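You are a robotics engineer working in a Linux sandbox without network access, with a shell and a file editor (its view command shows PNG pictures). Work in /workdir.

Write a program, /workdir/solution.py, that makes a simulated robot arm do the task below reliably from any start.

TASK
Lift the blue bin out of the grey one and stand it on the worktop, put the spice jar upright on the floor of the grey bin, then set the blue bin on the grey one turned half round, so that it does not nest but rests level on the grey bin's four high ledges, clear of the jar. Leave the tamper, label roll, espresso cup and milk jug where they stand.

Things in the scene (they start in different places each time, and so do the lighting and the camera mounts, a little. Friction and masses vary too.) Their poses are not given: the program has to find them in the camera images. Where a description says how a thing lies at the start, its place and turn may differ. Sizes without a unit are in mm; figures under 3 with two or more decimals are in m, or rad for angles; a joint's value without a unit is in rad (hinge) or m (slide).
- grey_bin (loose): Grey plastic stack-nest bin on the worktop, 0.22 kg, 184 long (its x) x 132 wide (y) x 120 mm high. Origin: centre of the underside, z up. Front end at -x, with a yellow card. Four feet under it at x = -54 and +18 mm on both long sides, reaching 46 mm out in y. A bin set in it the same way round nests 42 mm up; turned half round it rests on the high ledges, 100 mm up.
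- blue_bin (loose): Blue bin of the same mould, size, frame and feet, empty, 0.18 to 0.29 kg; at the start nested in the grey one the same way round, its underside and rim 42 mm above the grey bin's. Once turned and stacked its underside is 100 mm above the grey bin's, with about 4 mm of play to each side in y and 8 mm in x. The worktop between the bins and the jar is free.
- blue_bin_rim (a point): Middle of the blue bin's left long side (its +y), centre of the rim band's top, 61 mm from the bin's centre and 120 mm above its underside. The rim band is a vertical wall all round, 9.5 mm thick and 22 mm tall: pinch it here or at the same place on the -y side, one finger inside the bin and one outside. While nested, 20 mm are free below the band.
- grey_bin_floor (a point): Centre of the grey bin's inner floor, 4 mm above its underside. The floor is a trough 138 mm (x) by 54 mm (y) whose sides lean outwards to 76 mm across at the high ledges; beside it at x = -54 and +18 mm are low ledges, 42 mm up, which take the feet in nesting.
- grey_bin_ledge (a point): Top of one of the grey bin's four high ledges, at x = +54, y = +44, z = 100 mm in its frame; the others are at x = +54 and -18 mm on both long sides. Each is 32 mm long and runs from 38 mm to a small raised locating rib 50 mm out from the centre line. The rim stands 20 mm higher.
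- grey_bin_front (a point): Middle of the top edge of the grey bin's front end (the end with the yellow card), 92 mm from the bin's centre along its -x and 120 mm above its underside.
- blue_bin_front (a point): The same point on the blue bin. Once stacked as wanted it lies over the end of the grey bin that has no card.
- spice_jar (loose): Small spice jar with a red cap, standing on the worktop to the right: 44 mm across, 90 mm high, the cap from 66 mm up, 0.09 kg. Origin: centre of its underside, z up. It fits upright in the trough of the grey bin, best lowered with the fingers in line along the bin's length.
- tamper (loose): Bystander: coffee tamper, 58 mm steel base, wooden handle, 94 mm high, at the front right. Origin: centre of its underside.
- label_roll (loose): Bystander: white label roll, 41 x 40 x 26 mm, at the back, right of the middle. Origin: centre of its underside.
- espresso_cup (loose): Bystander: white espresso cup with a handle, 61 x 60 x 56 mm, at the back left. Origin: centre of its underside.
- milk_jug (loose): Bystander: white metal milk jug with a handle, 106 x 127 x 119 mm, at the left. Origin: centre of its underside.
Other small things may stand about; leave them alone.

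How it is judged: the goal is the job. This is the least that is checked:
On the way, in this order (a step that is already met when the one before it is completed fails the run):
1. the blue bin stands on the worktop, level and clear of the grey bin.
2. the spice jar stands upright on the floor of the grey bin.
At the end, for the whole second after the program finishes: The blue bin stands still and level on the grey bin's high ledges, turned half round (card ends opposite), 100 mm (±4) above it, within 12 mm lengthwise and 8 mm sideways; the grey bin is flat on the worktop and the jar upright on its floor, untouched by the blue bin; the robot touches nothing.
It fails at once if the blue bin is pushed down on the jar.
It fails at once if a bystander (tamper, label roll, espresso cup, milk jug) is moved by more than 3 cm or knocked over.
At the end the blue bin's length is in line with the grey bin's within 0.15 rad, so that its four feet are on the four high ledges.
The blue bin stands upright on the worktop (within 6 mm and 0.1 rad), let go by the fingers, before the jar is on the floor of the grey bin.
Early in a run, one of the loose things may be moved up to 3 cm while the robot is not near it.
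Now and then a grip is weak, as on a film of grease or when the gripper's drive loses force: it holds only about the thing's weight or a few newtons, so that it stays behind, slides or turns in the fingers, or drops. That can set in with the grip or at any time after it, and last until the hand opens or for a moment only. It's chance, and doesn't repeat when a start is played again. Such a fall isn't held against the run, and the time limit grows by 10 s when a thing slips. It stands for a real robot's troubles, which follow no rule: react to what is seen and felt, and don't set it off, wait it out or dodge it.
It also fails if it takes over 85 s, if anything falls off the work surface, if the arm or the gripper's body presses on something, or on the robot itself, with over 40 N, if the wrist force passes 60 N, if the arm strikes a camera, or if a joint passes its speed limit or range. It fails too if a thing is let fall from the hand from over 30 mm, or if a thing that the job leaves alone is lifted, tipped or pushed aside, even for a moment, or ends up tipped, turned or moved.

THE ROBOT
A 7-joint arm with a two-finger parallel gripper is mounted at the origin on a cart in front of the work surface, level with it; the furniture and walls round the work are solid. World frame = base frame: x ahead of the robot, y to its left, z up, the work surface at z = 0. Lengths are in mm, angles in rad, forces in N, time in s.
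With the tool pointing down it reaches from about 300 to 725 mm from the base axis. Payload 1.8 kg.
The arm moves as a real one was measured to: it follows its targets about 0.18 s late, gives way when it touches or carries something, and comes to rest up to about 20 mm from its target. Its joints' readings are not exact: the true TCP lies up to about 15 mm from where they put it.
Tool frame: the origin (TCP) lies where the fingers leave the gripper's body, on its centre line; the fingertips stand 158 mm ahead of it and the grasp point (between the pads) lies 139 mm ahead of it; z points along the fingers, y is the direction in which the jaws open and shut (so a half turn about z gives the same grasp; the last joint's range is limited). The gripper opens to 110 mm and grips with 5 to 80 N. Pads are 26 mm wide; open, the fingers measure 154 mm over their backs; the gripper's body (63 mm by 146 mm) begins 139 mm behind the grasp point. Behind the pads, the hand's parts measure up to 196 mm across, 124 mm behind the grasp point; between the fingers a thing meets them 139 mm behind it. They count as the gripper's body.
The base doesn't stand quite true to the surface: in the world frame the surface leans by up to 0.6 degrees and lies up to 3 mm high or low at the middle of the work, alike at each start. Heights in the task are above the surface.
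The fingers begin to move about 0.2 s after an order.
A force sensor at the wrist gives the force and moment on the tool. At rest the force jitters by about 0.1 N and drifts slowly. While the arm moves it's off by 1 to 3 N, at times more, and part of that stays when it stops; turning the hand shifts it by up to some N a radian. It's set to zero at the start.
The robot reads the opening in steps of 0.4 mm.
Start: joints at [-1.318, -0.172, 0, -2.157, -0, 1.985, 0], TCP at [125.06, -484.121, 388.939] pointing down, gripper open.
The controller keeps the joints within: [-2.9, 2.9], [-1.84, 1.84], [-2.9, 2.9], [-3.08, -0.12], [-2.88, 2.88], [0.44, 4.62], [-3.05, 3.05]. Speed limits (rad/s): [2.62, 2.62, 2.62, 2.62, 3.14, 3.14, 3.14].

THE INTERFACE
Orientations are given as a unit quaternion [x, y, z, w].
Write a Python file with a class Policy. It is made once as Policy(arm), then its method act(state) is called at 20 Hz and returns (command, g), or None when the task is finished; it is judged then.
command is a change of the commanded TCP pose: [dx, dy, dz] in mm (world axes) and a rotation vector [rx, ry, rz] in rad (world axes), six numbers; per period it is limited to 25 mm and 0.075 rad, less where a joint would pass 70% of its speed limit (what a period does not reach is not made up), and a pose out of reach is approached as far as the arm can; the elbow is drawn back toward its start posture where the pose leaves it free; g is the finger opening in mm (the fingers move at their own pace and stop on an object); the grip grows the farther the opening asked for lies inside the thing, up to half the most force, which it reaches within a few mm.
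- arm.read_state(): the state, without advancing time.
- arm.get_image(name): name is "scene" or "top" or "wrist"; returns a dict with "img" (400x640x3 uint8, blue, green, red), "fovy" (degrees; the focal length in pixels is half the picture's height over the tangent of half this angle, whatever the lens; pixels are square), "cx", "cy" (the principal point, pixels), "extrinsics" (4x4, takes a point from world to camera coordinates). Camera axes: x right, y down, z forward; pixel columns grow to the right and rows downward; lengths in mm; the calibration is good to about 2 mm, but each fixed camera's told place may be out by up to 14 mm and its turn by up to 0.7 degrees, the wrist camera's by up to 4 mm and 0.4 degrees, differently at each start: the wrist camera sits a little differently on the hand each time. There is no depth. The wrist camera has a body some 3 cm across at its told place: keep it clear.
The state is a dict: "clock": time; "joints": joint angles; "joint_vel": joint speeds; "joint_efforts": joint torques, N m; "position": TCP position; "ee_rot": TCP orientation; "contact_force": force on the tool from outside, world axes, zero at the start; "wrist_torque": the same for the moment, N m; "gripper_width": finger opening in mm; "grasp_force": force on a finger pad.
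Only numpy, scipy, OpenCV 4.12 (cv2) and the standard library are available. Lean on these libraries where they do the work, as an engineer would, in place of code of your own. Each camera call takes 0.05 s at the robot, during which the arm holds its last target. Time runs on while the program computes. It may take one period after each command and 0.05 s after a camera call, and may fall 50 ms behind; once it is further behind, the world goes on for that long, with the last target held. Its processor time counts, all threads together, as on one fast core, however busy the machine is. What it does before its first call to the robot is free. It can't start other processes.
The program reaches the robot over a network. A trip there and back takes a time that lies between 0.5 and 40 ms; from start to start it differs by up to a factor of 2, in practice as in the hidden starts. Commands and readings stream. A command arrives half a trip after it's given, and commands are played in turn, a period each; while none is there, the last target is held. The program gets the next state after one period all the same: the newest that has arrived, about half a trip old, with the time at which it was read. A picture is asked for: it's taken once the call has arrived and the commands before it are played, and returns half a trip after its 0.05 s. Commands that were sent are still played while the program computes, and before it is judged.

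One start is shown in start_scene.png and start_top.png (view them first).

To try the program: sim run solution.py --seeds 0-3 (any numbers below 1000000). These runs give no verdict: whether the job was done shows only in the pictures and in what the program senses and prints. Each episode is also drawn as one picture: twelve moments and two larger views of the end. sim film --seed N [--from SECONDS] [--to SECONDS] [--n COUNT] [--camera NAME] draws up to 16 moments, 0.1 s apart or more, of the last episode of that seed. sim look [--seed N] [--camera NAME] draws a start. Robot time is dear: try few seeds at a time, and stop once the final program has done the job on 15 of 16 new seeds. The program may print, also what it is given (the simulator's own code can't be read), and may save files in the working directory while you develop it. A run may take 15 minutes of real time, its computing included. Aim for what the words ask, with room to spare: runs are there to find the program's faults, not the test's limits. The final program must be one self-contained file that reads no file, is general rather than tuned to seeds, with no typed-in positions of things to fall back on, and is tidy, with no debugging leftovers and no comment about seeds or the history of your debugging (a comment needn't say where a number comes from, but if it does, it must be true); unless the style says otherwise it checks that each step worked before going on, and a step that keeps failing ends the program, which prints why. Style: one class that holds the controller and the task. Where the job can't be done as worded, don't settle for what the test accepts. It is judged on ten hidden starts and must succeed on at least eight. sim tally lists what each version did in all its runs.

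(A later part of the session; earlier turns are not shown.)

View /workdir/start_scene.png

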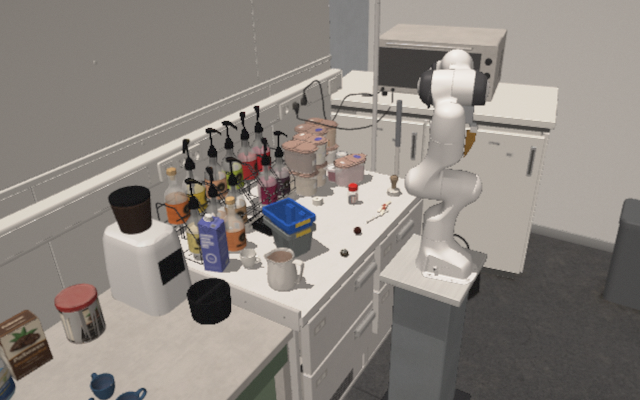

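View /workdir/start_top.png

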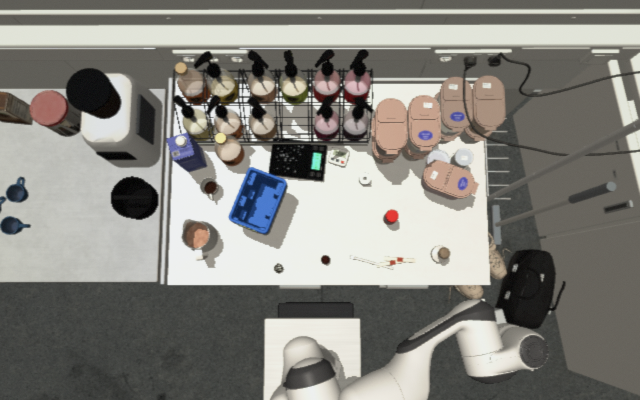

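```bash
cd /workdir; cat > dev/z.py <<'E'
import pickle,cv2,numpy as np
log,views=pickle.load(open('dev/logs/000.pkl','rb'))
def z(i,x,y,w,h,s): return cv2.resize((255*(views[i].img[y:y+h,x:x+w]/255.)**.65).astype(np.uint8),None,fx=s,fy=s,interpolation=cv2.INTER_CUBIC)
cv2.imwrite('m.png',np.hstack([z(14,215,20,190,250,5),z(19,140,75,240,312,4)[:1248].copy().__array__() if 0 else cv2.resize(z(19,140,75,240,300,4),(1000,1250))]))
cv2.imwrite('m2.png',z(12,195,45,240,175,7))
for st,t,s,g in log:
    c=st['clock']
    if 15.5<c<18.6 or 34.3<c<36.5 or 7<c<9.3: print(round(c,2),np.round(t[:3,3],1),np.round(st['position']-t[:3,3],1),np.round(s[:3,3]-t[:3,3],1),np.round(st['contact_force'],1),np.round(st['wrist_torque'],2),g,round(st['gripper_width'],1),round(st['grasp_force'],1))
E
python3 dev/z.py
```

View /workdir/m.png

View /workdir/m2.png

```text
7.1 [503.7 150.8 327.3] [0.1 0.  0.3] [-6.8 -4.   3.4] [-0.1  1.2  0.1] [ 0.03 -0.01  0.  ] 36 35.9 0.0
7.15 [503.6 150.9 326.7] [ 0.2 -0.1  1. ] [-6.8 -4.   3.4] [0.  1.3 0.1] [ 0.03 -0.02 -0.  ] 36 35.9 0.0
7.2 [503.5 151.1 325.4] [ 0.3 -0.3  2.2] [-6.8 -4.   3.4] [-0.1  1.2  0.2] [ 0.05 -0.02 -0.01] 36 35.9 0.0
7.25 [503.2 151.5 323.5] [ 0.5 -0.7  4.1] [-6.8 -4.   3.4] [-0.2  1.2  0.1] [ 0.04 -0.   -0.  ] 36 35.9 0.0
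7.3 [502.9 151.8 321.2] [ 0.7 -1.1  6.3] [-6.8 -4.   3.4] [0.1 1.2 0.3] [ 0.05 -0.03 -0.  ] 36 35.9 0.0
7.35 [502.6 152.3 318.6] [ 0.8 -1.5  8.6] [-6.7 -4.   3.4] [-0.3  1.5  0.2] [ 0.05 -0.03 -0.02] 36 35.9 0.0
7.4 [502.3 152.6 316.3] [ 0.7 -1.9 10.4] [-6.7 -4.   3.4] [0.1 1.4 0.3] [ 0.04 -0.03 -0.  ] 36 35.9 0.0
7.45 [502.  152.9 314.4] [ 0.3 -2.2 11.4] [-6.6 -4.   3.4] [0.2 1.  0.3] [ 0.04 -0.03  0.01] 36 35.9 0.0
7.5 [501.9 153.1 313.2] [-0.4 -2.3 11.4] [-6.4 -3.9  3.3] [0.1 1.3 0.1] [ 0.05 -0.   -0.02] 36 35.9 0.0
7.55 [501.8 153.2 312.5] [-1.1 -2.3 10.5] [-6.2 -3.8  3.1] [0.1 1.  0.3] [ 0.05 -0.02  0.01] 36 35.9 0.0
7.6 [501.8 153.3 312.3] [-1.8 -2.1  9. ] [-5.9 -3.7  2.8] [0.2 1.  0.5] [ 0.02 -0.02 -0.  ] 36 35.9 0.0
7.65 [501.8 153.3 312.2] [-2.6 -1.8  7.2] [-5.6 -3.6  2.5] [-0.2  0.9 -0.1] [ 0.06 -0.01 -0.02] 36 35.9 0.0
7.7 [501.8 153.3 312.2] [-3.3 -1.6  5.6] [-5.3 -3.5  2.1] [-0.1  1.3 -0.6] [0.07 0.   0.  ] 36 35.9 0.0
7.75 [501.8 153.3 312.2] [-3.8 -1.5  4.3] [-4.9 -3.3  1.8] [-0.1  1.2 -0.7] [ 0.06  0.01 -0.01] 36 35.9 0.0
7.8 [501.8 153.3 312.2] [-4.2 -1.4  3.4] [-4.4 -3.2  1.5] [-0.4  1.4 -0.2] [ 0.06  0.03 -0.  ] 36 35.9 0.0
7.85 [501.8 153.3 312.2] [-4.4 -1.3  2.8] [-4.  -3.1  1.2] [-0.5  1.1 -0.3] [0.06 0.   0.  ] 36 35.9 0.0
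7.9 [501.8 153.3 312.2] [-4.4 -1.3  2.6] [-3.6 -2.9  1. ] [-0.5  1.  -0.2] [ 0.05 -0.01  0.  ] 36 35.9 0.0
7.95 [501.8 153.3 312.2] [-4.3 -1.3  2.5] [-3.1 -2.8  0.7] [-0.3  1.1 -0.1] [0.04 0.01 0.  ] 36 35.9 0.0
8.0 [501.8 153.3 312.2] [-4.1 -1.4  2.6] [-2.7 -2.7  0.5] [-0.   1.1  0.2] [ 0.05 -0.01  0.01] 36 35.9 0.0
8.05 [501.8 153.3 312.2] [-3.9 -1.4  2.6] [-2.3 -2.5  0.2] [0.1 1.3 0.2] [ 0.06 -0.    0.02] 36 35.9 0.0
8.1 [501.8 153.3 312.2] [-3.7 -1.5  2.7] [-2.  -2.4 -0.1] [0.2 1.2 0.6] [ 0.06  0.   -0.02] 36 35.9 0.0
8.15 [501.8 153.3 312.2] [-3.5 -1.5  2.7] [-1.6 -2.2 -0.4] [0.  1.1 0.3] [ 0.06 -0.    0.  ] 36 35.9 0.0
8.2 [501.8 153.3 312.2] [-3.3 -1.5  2.7] [-1.3 -2.1 -0.6] [-0.   1.2  0.3] [ 0.04 -0.   -0.02] 36 35.9 0.0
8.25 [501.8 153.3 312.2] [-3.2 -1.4  2.5] [-1.  -1.9 -0.9] [-0.2  1.3  0.2] [ 0.04  0.   -0.03] 36 35.9 0.0
8.3 [501.8 153.3 312.2] [-3.  -1.4  2.2] [-0.7 -1.8 -1.1] [-0.2  1.4  0.2] [ 0.04 -0.   -0.02] 36 35.9 0.0
8.35 [501.8 153.3 312.2] [-2.9 -1.3  1.9] [-0.4 -1.7 -1.3] [-0.1  1.3  0.1] [ 0.04  0.02 -0.  ] 36 35.9 0.0
8.4 [501.8 153.3 312.2] [-2.8 -1.2  1.5] [-0.1 -1.5 -1.4] [0.1 1.3 0.1] [ 0.05  0.02 -0.02] 36 35.9 0.0
8.45 [501.8 153.3 312.2] [-2.7 -1.1  1.1] [ 0.2 -1.4 -1.5] [ 0.4  0.9 -0.1] [0.05 0.01 0.  ] 36 35.9 0.0
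8.5 [501.8 153.3 312.2] [-2.5 -1.1  0.6] [ 0.4 -1.3 -1.6] [ 0.2  0.9 -0.1] [ 0.04 -0.02 -0.  ] 36 35.9 0.0
8.55 [501.8 153.3 312.2] [-2.4 -1.   0.2] [ 0.7 -1.2 -1.6] [ 0.2  1.2 -0.2] [ 0.06 -0.01 -0.01] 36 35.9 0.0
8.6 [501.8 153.3 312.2] [-2.4 -1.  -0.2] [ 0.9 -1.1 -1.6] [ 0.1  1.  -0.3] [ 0.06 -0.01  0.  ] 36 35.9 0.0
8.65 [501.8 153.3 312.2] [-2.3 -0.9 -0.6] [ 1.1 -1.  -1.5] [ 0.1  0.9 -0. ] [0.04 0.   0.01] 36 35.9 0.0
8.7 [501.8 153.3 312.2] [-2.2 -0.9 -0.9] [ 1.4 -1.  -1.5] [ 0.   1.  -0.1] [0.05 0.   0.  ] 36 35.9 0.0
8.75 [501.8 153.3 312.2] [-2.2 -0.9 -1.1] [ 1.6 -0.9 -1.3] [ 0.1  1.  -0.3] [ 0.06 -0.   -0.01] 36 35.9 0.0
8.8 [501.8 153.3 312.2] [-2.2 -0.8 -1.2] [ 1.8 -0.8 -1.2] [ 0.1  0.9 -0. ] [ 0.04 -0.01 -0.01] 36 35.9 0.0
8.85 [501.8 153.3 312.2] [-2.2 -0.8 -1.3] [ 2.  -0.7 -1.1] [ 0.   1.  -0.1] [ 0.04 -0.   -0.  ] 36 35.9 0.0
8.9 [501.8 153.3 312.2] [-2.1 -0.8 -1.4] [ 2.2 -0.6 -0.9] [ 0.2  1.1 -0.1] [ 0.03  0.   -0.01] 36 35.9 0.0
8.95 [501.8 153.3 312.2] [-2.1 -0.8 -1.4] [ 2.4 -0.5 -0.8] [ 0.1  1.  -0.1] [0.04 0.01 0.01] 36 35.9 0.0
9.0 [501.8 153.3 312.2] [-2.1 -0.8 -1.4] [ 2.6 -0.5 -0.7] [ 0.1  1.  -0. ] [ 0.03 -0.01  0.  ] 36 35.9 0.0
9.05 [501.8 153.3 312.2] [-2.1 -0.8 -1.4] [ 2.9 -0.4 -0.5] [ 0.2  1.  -0.1] [ 0.05 -0.01 -0.01] 36 35.9 0.0
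9.1 [501.8 153.3 312.2] [-2.1 -0.8 -1.4] [ 3.1 -0.3 -0.4] [ 0.1  1.  -0.1] [ 0.04 -0.02 -0.  ] 36 35.9 0.0
9.15 [501.8 153.3 312.2] [-2.1 -0.8 -1.4] [ 3.1 -0.3 -0.4] [ 0.2  0.9 -0. ] [ 0.06  0.   -0.04] 0 35.9 0.0
9.27 [501.8 153.3 312.2] [-2.1 -0.8 -1.4] [ 3.1 -0.3 -0.4] [ 0.1  1.  -0. ] [ 0.04  0.   -0.  ] 0 35.9 0.0
15.55 [443.2  57.  282.4] [2.4 0.3 1. ] [-1.9 -0.3  5.9] [-1.8 -0.5 -1.5] [0.14 0.1  0.02] 0 7.2 40.1
15.6 [443.2  57.  282.4] [2.2 0.2 0.5] [-2.1 -0.4  5.9] [-2.  -0.7 -1.5] [0.13 0.08 0.03] 0 7.2 40.1
15.65 [443.2  57.  282.4] [2.  0.2 0. ] [-2.3 -0.4  5.9] [-1.6 -0.5 -1.7] [0.12 0.09 0.02] 0 7.2 40.1
15.7 [443.2  57.  282.3] [ 1.8  0.1 -0.3] [-2.5 -0.4  5.9] [-1.7 -0.7 -1.6] [0.13 0.09 0.03] 0 7.2 40.1
15.82 [443.2  57.1 282. ] [ 1.4 -0.  -0.6] [-2.6 -0.4  6. ] [-1.8 -0.5 -1.8] [0.12 0.09 0.02] 0 7.2 40.1
15.87 [443.3  57.2 281.3] [ 1.2 -0.2 -0.1] [-2.8 -0.4  6.1] [-1.9 -0.4 -1.7] [0.11 0.09 0.02] 0 7.2 40.1
15.92 [443.4  57.4 280.4] [ 1.  -0.4  0.8] [-2.9 -0.4  6.2] [-1.9 -0.3 -1.7] [0.14 0.1  0.03] 0 7.2 40.1
15.97 [443.4  57.6 279.3] [ 0.8 -0.7  1.9] [-3.  -0.4  6.3] [-1.7 -0.7 -1.7] [0.13 0.1  0.02] 0 7.2 40.1
16.02 [443.5  57.9 278.2] [ 0.6 -0.9  2.9] [-3.  -0.4  6.5] [-1.8 -0.8 -1.4] [0.12 0.1  0.04] 0 7.2 40.1
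16.07 [443.6  58.1 277.3] [ 0.5 -0.9  3.7] [-3.1 -0.4  6.6] [-1.7 -0.5 -1.5] [0.13 0.1  0.02] 0 7.2 40.1
16.12 [443.6  58.2 276.7] [ 0.2 -0.8  4. ] [-3.2 -0.4  6.6] [-1.9 -0.5 -1.6] [0.09 0.07 0.03] 0 7.2 40.1
16.17 [443.7  58.3 276.4] [-0.  -0.6  3.9] [-3.2 -0.5  6.6] [-1.8 -0.7 -1.8] [0.11 0.07 0.02] 0 7.2 40.1
16.22 [443.7  58.3 276.3] [-0.4 -0.2  3.5] [-3.2 -0.5  6.6] [-1.5 -0.9 -1.6] [0.12 0.1  0.02] 0 7.2 40.1
16.27 [443.7  58.3 275.2] [-0.8  0.2  4. ] [-3.1 -0.6  6.6] [-1.4 -0.9 -1.9] [0.15 0.11 0.02] 0 7.2 40.1
16.32 [443.7  58.3 274.1] [-1.1  0.6  4.6] [-3.  -0.6  6.6] [-1.6 -0.7 -1.8] [0.14 0.11 0.04] 0 7.2 40.1
16.37 [443.7  58.3 273. ] [-1.5  0.8  5.2] [-2.9 -0.7  6.5] [-1.6 -0.7 -1.8] [0.14 0.1  0.03] 0 7.2 40.1
16.42 [443.7  58.3 271.9] [-1.7  1.   5.9] [-2.7 -0.8  6.5] [-1.5 -0.7 -1.8] [0.14 0.11 0.02] 0 7.2 40.1
16.47 [443.7  58.3 270.8] [-1.9  1.   6.6] [-2.5 -1.   6.4] [-1.5 -0.9 -1.9] [0.14 0.09 0.05] 0 7.2 40.1
16.52 [443.7  58.3 269.7] [-2.1  1.   7.2] [-2.3 -1.1  6.4] [-1.4 -0.9 -1.7] [0.15 0.1  0.02] 0 7.2 40.1
16.57 [443.7  58.3 268.6] [-2.3  0.8  7.8] [-2.1 -1.1  6.4] [-1.5 -0.9 -1.6] [0.14 0.1  0.02] 0 7.2 40.1
16.62 [443.7  58.3 267.5] [-2.5  0.7  8.3] [-1.8 -1.2  6.4] [-1.9 -0.5 -1.9] [0.14 0.1  0.02] 0 7.2 40.1
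16.67 [443.7  58.3 266.4] [-2.8  0.5  8.7] [-1.5 -1.3  6.3] [-1.7 -0.6 -2.3] [0.15 0.11 0.02] 0 7.2 40.1
16.72 [443.7  58.3 265.3] [-3.1  0.3  9.2] [-1.2 -1.3  6.3] [-1.8 -1.  -1.8] [0.13 0.1  0.02] 0 7.2 40.1
16.77 [443.7  58.3 264.2] [-3.4  0.2  9.6] [-0.9 -1.3  6.3] [-2.  -1.1 -1.7] [0.14 0.1  0.03] 0 7.2 40.1
16.82 [443.7  58.3 263.1] [-3.6  0.1  9.9] [-0.5 -1.3  6.3] [-2.1 -1.1 -1.7] [0.11 0.12 0.03] 0 7.2 40.1
16.87 [443.7  58.3 262. ] [-3.6  0.1 10.1] [-0.2 -1.3  6.2] [-1.9 -1.3 -1.7] [0.12 0.12 0.02] 0 7.2 40.1
16.92 [443.7  58.3 260.9] [-3.6  0.1 10.3] [ 0.2 -1.4  6.2] [-1.6 -1.3 -1. ] [0.13 0.12 0.02] 0 7.2 40.1
16.97 [443.7  58.3 259.8] [-3.5  0.2 10.4] [ 0.6 -1.4  6.2] [-1.4 -1.  -1.8] [0.14 0.12 0.03] 0 7.2 40.1
17.02 [443.7  58.3 258.7] [-3.3  0.2 10.4] [ 0.9 -1.4  6.2] [-1.3 -0.7 -2. ] [0.13 0.1  0.03] 0 7.2 40.1
17.07 [443.7  58.3 257.6] [-3.   0.3 10.4] [ 1.2 -1.4  6.1] [-6.2  0.7 14. ] [0.48 1.5  0.02] 0 7.2 40.1
17.12 [443.7  58.3 266.6] [-2.6  0.5  1.5] [ 1.3 -1.3  6.1] [-2.6 -0.1  2. ] [0.15 0.41 0.01] 34 7.2 40.1
17.17 [443.7  58.3 266.6] [-2.4  0.6  1.5] [ 1.5 -1.1  6.1] [-2.8 -0.5  1.9] [0.19 0.35 0.02] 34 7.2 40.1
17.22 [443.7  58.3 266.6] [-2.3  0.7  1.5] [ 1.7 -1.   6.1] [-2.3 -0.2  2. ] [0.2  0.32 0.03] 34 7.2 40.1
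17.27 [443.7  58.3 266.6] [-2.3  0.8  1.5] [ 1.9 -0.8  6.1] [-1.9 -0.5 -0.1] [0.12 0.24 0.02] 34 7.2 40.1
17.32 [443.7  58.3 266.6] [-2.3  0.8  1.5] [ 2.1 -0.7  6.1] [-2.  -0.5 -0. ] [0.15 0.23 0.03] 34 7.2 40.1
17.37 [443.7  58.3 266.6] [-2.2  0.7  1.6] [ 2.3 -0.6  6.1] [-1.8 -0.3 -0.1] [0.01 0.07 0.04] 34 14.0 0.0
17.42 [443.7  58.3 266.6] [-2.1  0.6  1.7] [ 2.5 -0.5  6.1] [-1.8 -0.6 -0.2] [0.03 0.07 0.04] 34 26.5 0.0
17.47 [443.7  58.3 266.6] [-2.   0.5  1.8] [ 2.7 -0.4  6.1] [-1.8 -0.8 -0.6] [0.03 0.05 0.01] 34 31.4 0.0
17.52 [443.7  58.3 266.6] [-1.9  0.5  1.9] [ 3.  -0.4  6.1] [-1.6 -0.8 -0.3] [0.04 0.08 0.02] 34 32.9 0.0
17.57 [443.7  58.3 266.6] [-1.8  0.6  2.1] [ 3.2 -0.3  6.1] [-1.6 -0.7 -0.3] [0.03 0.07 0.02] 34 33.6 0.0
17.62 [443.7  58.3 266.6] [-1.6  0.6  2.2] [ 3.5 -0.3  6.1] [-1.6 -0.9  0.1] [0.04 0.06 0.03] 34 34.0 0.0
17.67 [443.7  58.3 266.7] [-1.5  0.7  2.2] [ 6.6 -1.7  7.2] [-1.8 -0.8 -0.3] [0.01 0.07 0.03] 34 34.0 0.0
17.72 [443.7  58.3 267.4] [-1.3  0.8  1.7] [ 6.8 -1.8  6.9] [-1.7 -0.9 -0.3] [0.03 0.06 0.01] 34 34.0 0.0
17.77 [443.7  58.3 269.1] [-1.2  0.9  0.2] [ 6.9 -1.9  6.7] [-2.  -0.7 -0.6] [0.05 0.09 0.03] 34 34.0 0.0
17.82 [443.7  58.3 272.3] [-0.7  0.8 -2.6] [ 7.  -2.   6.4] [-1.8 -0.5 -0.2] [0.04 0.08 0.04] 34 34.0 0.0
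17.87 [443.7  58.3 277.3] [ 0.   0.5 -6.9] [ 7.  -2.1  6. ] [-2.  -0.6  0. ] [0.03 0.09 0.03] 34 34.0 0.0
17.92 [443.7  58.3 284.1] [  0.9   0.2 -12.8] [ 6.9 -2.1  5.5] [-1.8 -1.1 -0.2] [0.02 0.08 0.01] 34 34.0 0.0
17.97 [443.7  58.3 292.2] [  1.9  -0.1 -19.9] [ 6.7 -2.1  5. ] [-2.1 -0.8 -0.2] [0.   0.11 0.01] 34 34.0 0.0
18.02 [443.7  58.3 300.9] [  2.9  -0.2 -27.2] [ 6.7 -2.1  5. ] [-2.  -1.6 -0. ] [0.03 0.06 0.04] 34 34.0 0.0
18.07 [443.7  58.3 309. ] [  3.9  -0.2 -33.3] [ 6.7 -2.1  5. ] [-1.7 -0.8 -0.1] [0.02 0.07 0.03] 34 34.0 0.0
18.12 [443.7  58.3 315.8] [  5.   -0.  -37.3] [ 6.7 -2.1  5. ] [-1.4 -0.4 -1. ] [0.01 0.09 0.03] 34 34.0 0.0
18.17 [443.7  58.3 320.8] [  6.1   0.2 -38.1] [ 6.7 -2.1  5. ] [-1.1 -1.1 -1. ] [0.03 0.08 0.01] 34 34.0 0.0
18.22 [443.7  58.3 324. ] [  7.4   0.5 -35.7] [ 6.7 -2.1  5. ] [-0.8 -1.1 -0.8] [0.04 0.07 0.04] 34 34.0 0.0
18.27 [443.7  58.3 325.8] [  8.7   0.8 -30.6] [ 5.8 -2.1  5.6] [-1.2 -0.6 -0.5] [0.04 0.05 0.03] 34 34.0 0.0
18.32 [443.7  58.3 326.4] [  9.8   1.  -23.8] [ 4.8 -2.2  6.3] [-0.3 -0.5  0.5] [0.04 0.01 0.02] 34 34.0 0.0
18.37 [443.7  58.3 326.6] [ 10.6   1.1 -16.7] [ 3.8 -2.4  6.9] [-1.1 -1.   1.1] [0.05 0.   0.05] 34 34.0 0.0
18.42 [443.7  58.3 326.6] [ 10.9   1.2 -10.2] [ 2.7 -2.5  7.3] [-1.4 -0.5  0.8] [ 0.05 -0.01  0.03] 34 34.0 0.0
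18.47 [443.7  58.2 326.6] [10.6  1.4 -5. ] [ 1.6 -2.6  7.6] [-0.8 -0.1  1.3] [0.05 0.01 0.04] 110 34.0 0.0
18.52 [443.7  57.5 326.6] [ 9.8  2.  -1.3] [ 0.6 -2.7  7.6] [-0.9  0.3 -0. ] [0.06 0.04 0.02] 110 34.0 0.0
18.57 [443.9  55.8 326.6] [8.6 3.5 1.1] [-0.3 -2.8  7.5] [-1.7 -0.   0.1] [0.08 0.08 0.03] 110 34.0 0.0
34.32 [523.2 209.9 215.9] [ 0.7 -0.2 19.6] [ 0.9 -0.3  4.1] [-1.3  1.7 -0.5] [ 0.   -0.04  0.01] 30 40.4 40.0
34.37 [523.2 209.9 215.4] [ 0.6 -0.2 15.1] [ 0.8 -0.2  3.7] [-2.8  2.  -0.4] [-0.   -0.05  0.01] 30 40.4 40.0
34.42 [523.2 209.9 215.2] [ 0.7 -0.2 10.8] [ 0.8 -0.2  3.4] [-2.5  2.1 -1. ] [-0.01 -0.03 -0.01] 30 40.4 40.0
34.47 [523.2 209.9 215.2] [ 0.7 -0.1  7.1] [ 0.7 -0.2  3. ] [-1.9  1.5 -1.7] [-0.01 -0.05  0.02] 30 40.4 40.0
34.52 [523.2 209.9 214.1] [ 0.8 -0.1  5.3] [ 0.6 -0.2  3. ] [-1.7  2.  -1.6] [-0.04 -0.05  0.01] 30 40.4 40.0
34.57 [523.2 209.9 213. ] [0.9 0.  4.3] [ 0.5 -0.2  3. ] [-2.1  2.2 -1.5] [-0.01 -0.03  0.01] 30 40.4 40.0
34.62 [523.2 209.9 211.9] [1.  0.1 4.2] [ 0.4 -0.2  3. ] [-2.1  1.8 -1.4] [-0.01 -0.05  0.03] 30 40.4 40.0
34.67 [523.2 209.9 210.8] [1.1 0.2 4.7] [ 0.3 -0.2  3. ] [-2.   1.8 -1.3] [ 0.   -0.03  0.01] 30 40.4 40.0
34.72 [523.2 209.9 209.7] [1.2 0.3 5.4] [ 0.2 -0.2  3. ] [-2.   1.3 -1.1] [-0.02 -0.02  0.01] 30 40.4 40.0
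34.77 [523.2 209.9 208.6] [1.4 0.4 6.2] [ 0.  -0.3  3. ] [-1.9  1.5 -0.7] [ 0.01 -0.03  0.01] 30 40.4 40.0
34.82 [523.2 209.9 207.5] [1.4 0.5 6.9] [-0.1 -0.3  3. ] [-1.9  1.5 -0.6] [-0.01 -0.02  0.01] 30 40.4 40.0
34.87 [523.2 209.9 206.4] [1.3 0.5 7.4] [-0.2 -0.4  3. ] [-2.   1.3 -0.5] [-0.01 -0.02  0.01] 30 40.4 40.0
34.92 [523.2 209.9 205.3] [1.1 0.4 7.8] [-0.4 -0.4  3. ] [-2.1  1.6 -0.8] [-0.03 -0.    0.01] 30 40.4 40.0
34.97 [523.2 209.9 204.2] [0.8 0.3 8.1] [-0.4 -0.5  3. ] [-2.3  1.7 -0.8] [-0.01 -0.01  0.  ] 30 40.4 40.0
35.02 [523.2 209.9 203.1] [0.5 0.2 8.3] [-0.5 -0.5  3. ] [-2.3  1.6 -1. ] [-0.03  0.02  0.01] 30 40.4 40.0
35.07 [523.2 209.9 202. ] [0.2 0.  8.5] [-0.5 -0.5  3. ] [-2.2  1.5 -1.1] [-0.02  0.03 -0.02] 30 40.4 40.0
35.12 [523.2 209.9 200.9] [-0.2 -0.1  8.6] [-0.5 -0.5  3. ] [-2.1  1.6 -1. ] [-0.    0.02  0.  ] 30 40.4 40.0
35.17 [523.2 209.9 199.8] [-0.4 -0.2  8.7] [-0.5 -0.4  3. ] [-2.2  1.7 -1.1] [-0.02  0.02  0.  ] 30 40.4 40.0
35.22 [523.2 209.9 198.7] [-0.6 -0.3  8.7] [-0.4 -0.4  3. ] [-1.6  1.3 -0.7] [-0.02  0.03  0.01] 30 40.4 40.0
35.27 [523.2 209.9 197.6] [-0.8 -0.4  8.7] [-0.3 -0.4  3. ] [-1.5  1.3 -0.5] [-0.03  0.03  0.02] 30 40.4 40.0
35.32 [523.2 209.9 196.5] [-0.8 -0.5  8.7] [-0.2 -0.3  3. ] [-1.7  1.6 -0.7] [0.03 0.02 0.01] 30 40.4 40.0
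35.37 [523.2 209.9 195.4] [-0.8 -0.4  8.9] [-0.2 -0.3  3. ] [-3.5  1.9  6. ] [0.1  0.59 0.  ] 30 40.4 40.0
35.42 [523.2 209.9 203.3] [-0.6 -0.1  1.2] [-0.1 -0.3  3. ] [-2.7  1.4  3. ] [-0.11  0.22 -0.  ] 62 40.4 40.0
35.47 [523.2 209.9 203.3] [-0.5 -0.   1.2] [-0.1 -0.3  3. ] [-2.6  1.4  2.3] [-0.09  0.22  0.  ] 62 40.4 40.0
35.52 [523.2 209.9 203.3] [-0.4 -0.   1.2] [ 0.  -0.3  3. ] [-2.5  1.5  2.3] [-0.05  0.2   0.  ] 62 40.4 40.0
35.57 [523.2 209.9 203.3] [-0.4 -0.   1.2] [ 0.1 -0.4  3. ] [-2.4  1.5  2.2] [-0.03  0.18  0.01] 62 40.4 40.0
35.62 [523.2 209.9 203.3] [-0.4 -0.   1.2] [ 0.1 -0.4  3. ] [-2.3  1.5  2.2] [-0.    0.17  0.01] 62 40.4 40.0
35.67 [523.2 209.9 203.3] [-0.4 -0.   1.2] [ 0.2 -0.4  3. ] [-1.9  1.5 -0.1] [-0.05  0.08  0.01] 62 47.2 0.0
35.72 [523.2 209.9 203.3] [-0.4 -0.1  1.2] [ 0.3 -0.4  3. ] [-1.7  1.5  0. ] [-0.03  0.03  0.02] 62 56.7 0.0
35.77 [523.2 209.9 203.3] [-0.4 -0.2  1.2] [ 0.3 -0.5  3. ] [-1.8  1.6 -0.5] [-0.01  0.1   0.02] 62 60.1 0.0
35.82 [523.2 209.9 203.3] [-0.3 -0.4  1.2] [ 0.4 -0.5  3. ] [-1.5  1.7  0.5] [-0.02 -0.01 -0.  ] 62 61.2 0.0
35.87 [523.2 209.9 203.3] [-0.2 -0.5  1.2] [ 0.5 -0.5  3. ] [-1.7  1.8 -0.1] [-0.04  0.05  0.02] 62 61.6 0.0
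35.92 [523.2 209.9 203.3] [-0.2 -0.7  1.2] [ 0.5 -0.6  3. ] [-1.7  1.7 -0.2] [-0.02  0.06  0.  ] 62 62.0 0.0
35.97 [523.2 209.9 203.4] [-0.1 -0.8  1. ] [ 0.5 -0.5  2.9] [-1.6  1.6  0.1] [-0.    0.03  0.01] 62 62.0 0.0
36.02 [523.2 209.9 204.1] [-0.1 -0.9  0.4] [ 0.5 -0.4  2.8] [-1.8  1.7 -0.2] [-0.03  0.06  0.02] 62 62.0 0.0
36.07 [523.2 209.9 205.8] [-0.1 -1.  -1.4] [ 0.5 -0.3  2.7] [-2.   1.7  0.2] [-0.01  0.01  0.04] 62 62.0 0.0
36.12 [523.2 209.9 209. ] [-0.  -1.  -4.6] [ 0.5 -0.2  2.6] [-1.9  1.8 -0.1] [-0.02  0.02  0.  ] 62 62.0 0.0
36.17 [523.2 209.9 214. ] [-0.  -1.1 -9.6] [ 0.6 -0.1  2.5] [-1.9  1.8 -0.1] [-0.03  0.05  0.02] 62 62.0 0.0
36.22 [523.2 209.9 220.8] [ -0.   -1.  -16.4] [0.6 0.  2.4] [-1.8  1.7  0. ] [-0.01  0.03  0.01] 62 62.0 0.0
36.27 [523.2 209.9 229.1] [ -0.   -1.  -24.6] [0.6 0.1 2.3] [-2.3  1.7 -0.3] [-0.04  0.08  0.01] 62 62.0 0.0
36.32 [523.2 209.9 238.4] [  0.2  -0.8 -33.5] [0.6 0.1 2.3] [-2.2  2.  -0.5] [-0.04  0.07  0.01] 62 62.0 0.0
36.37 [523.2 209.9 248.3] [  0.9  -0.4 -41.9] [0.6 0.1 2.3] [-2.3  1.9 -0.9] [-0.06  0.11 -0.01] 62 62.0 0.0
36.42 [523.2 209.9 258.3] [  1.9   0.1 -49.2] [0.6 0.1 2.3] [-2.   1.3 -2. ] [-0.    0.03  0.01] 62 62.0 0.0
36.47 [523.2 209.9 268.3] [  2.9   0.5 -54.7] [0.6 0.1 2.3] [-2.   0.9 -1.9] [-0.01  0.05 -0.  ] 62 62.0 0.0
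```

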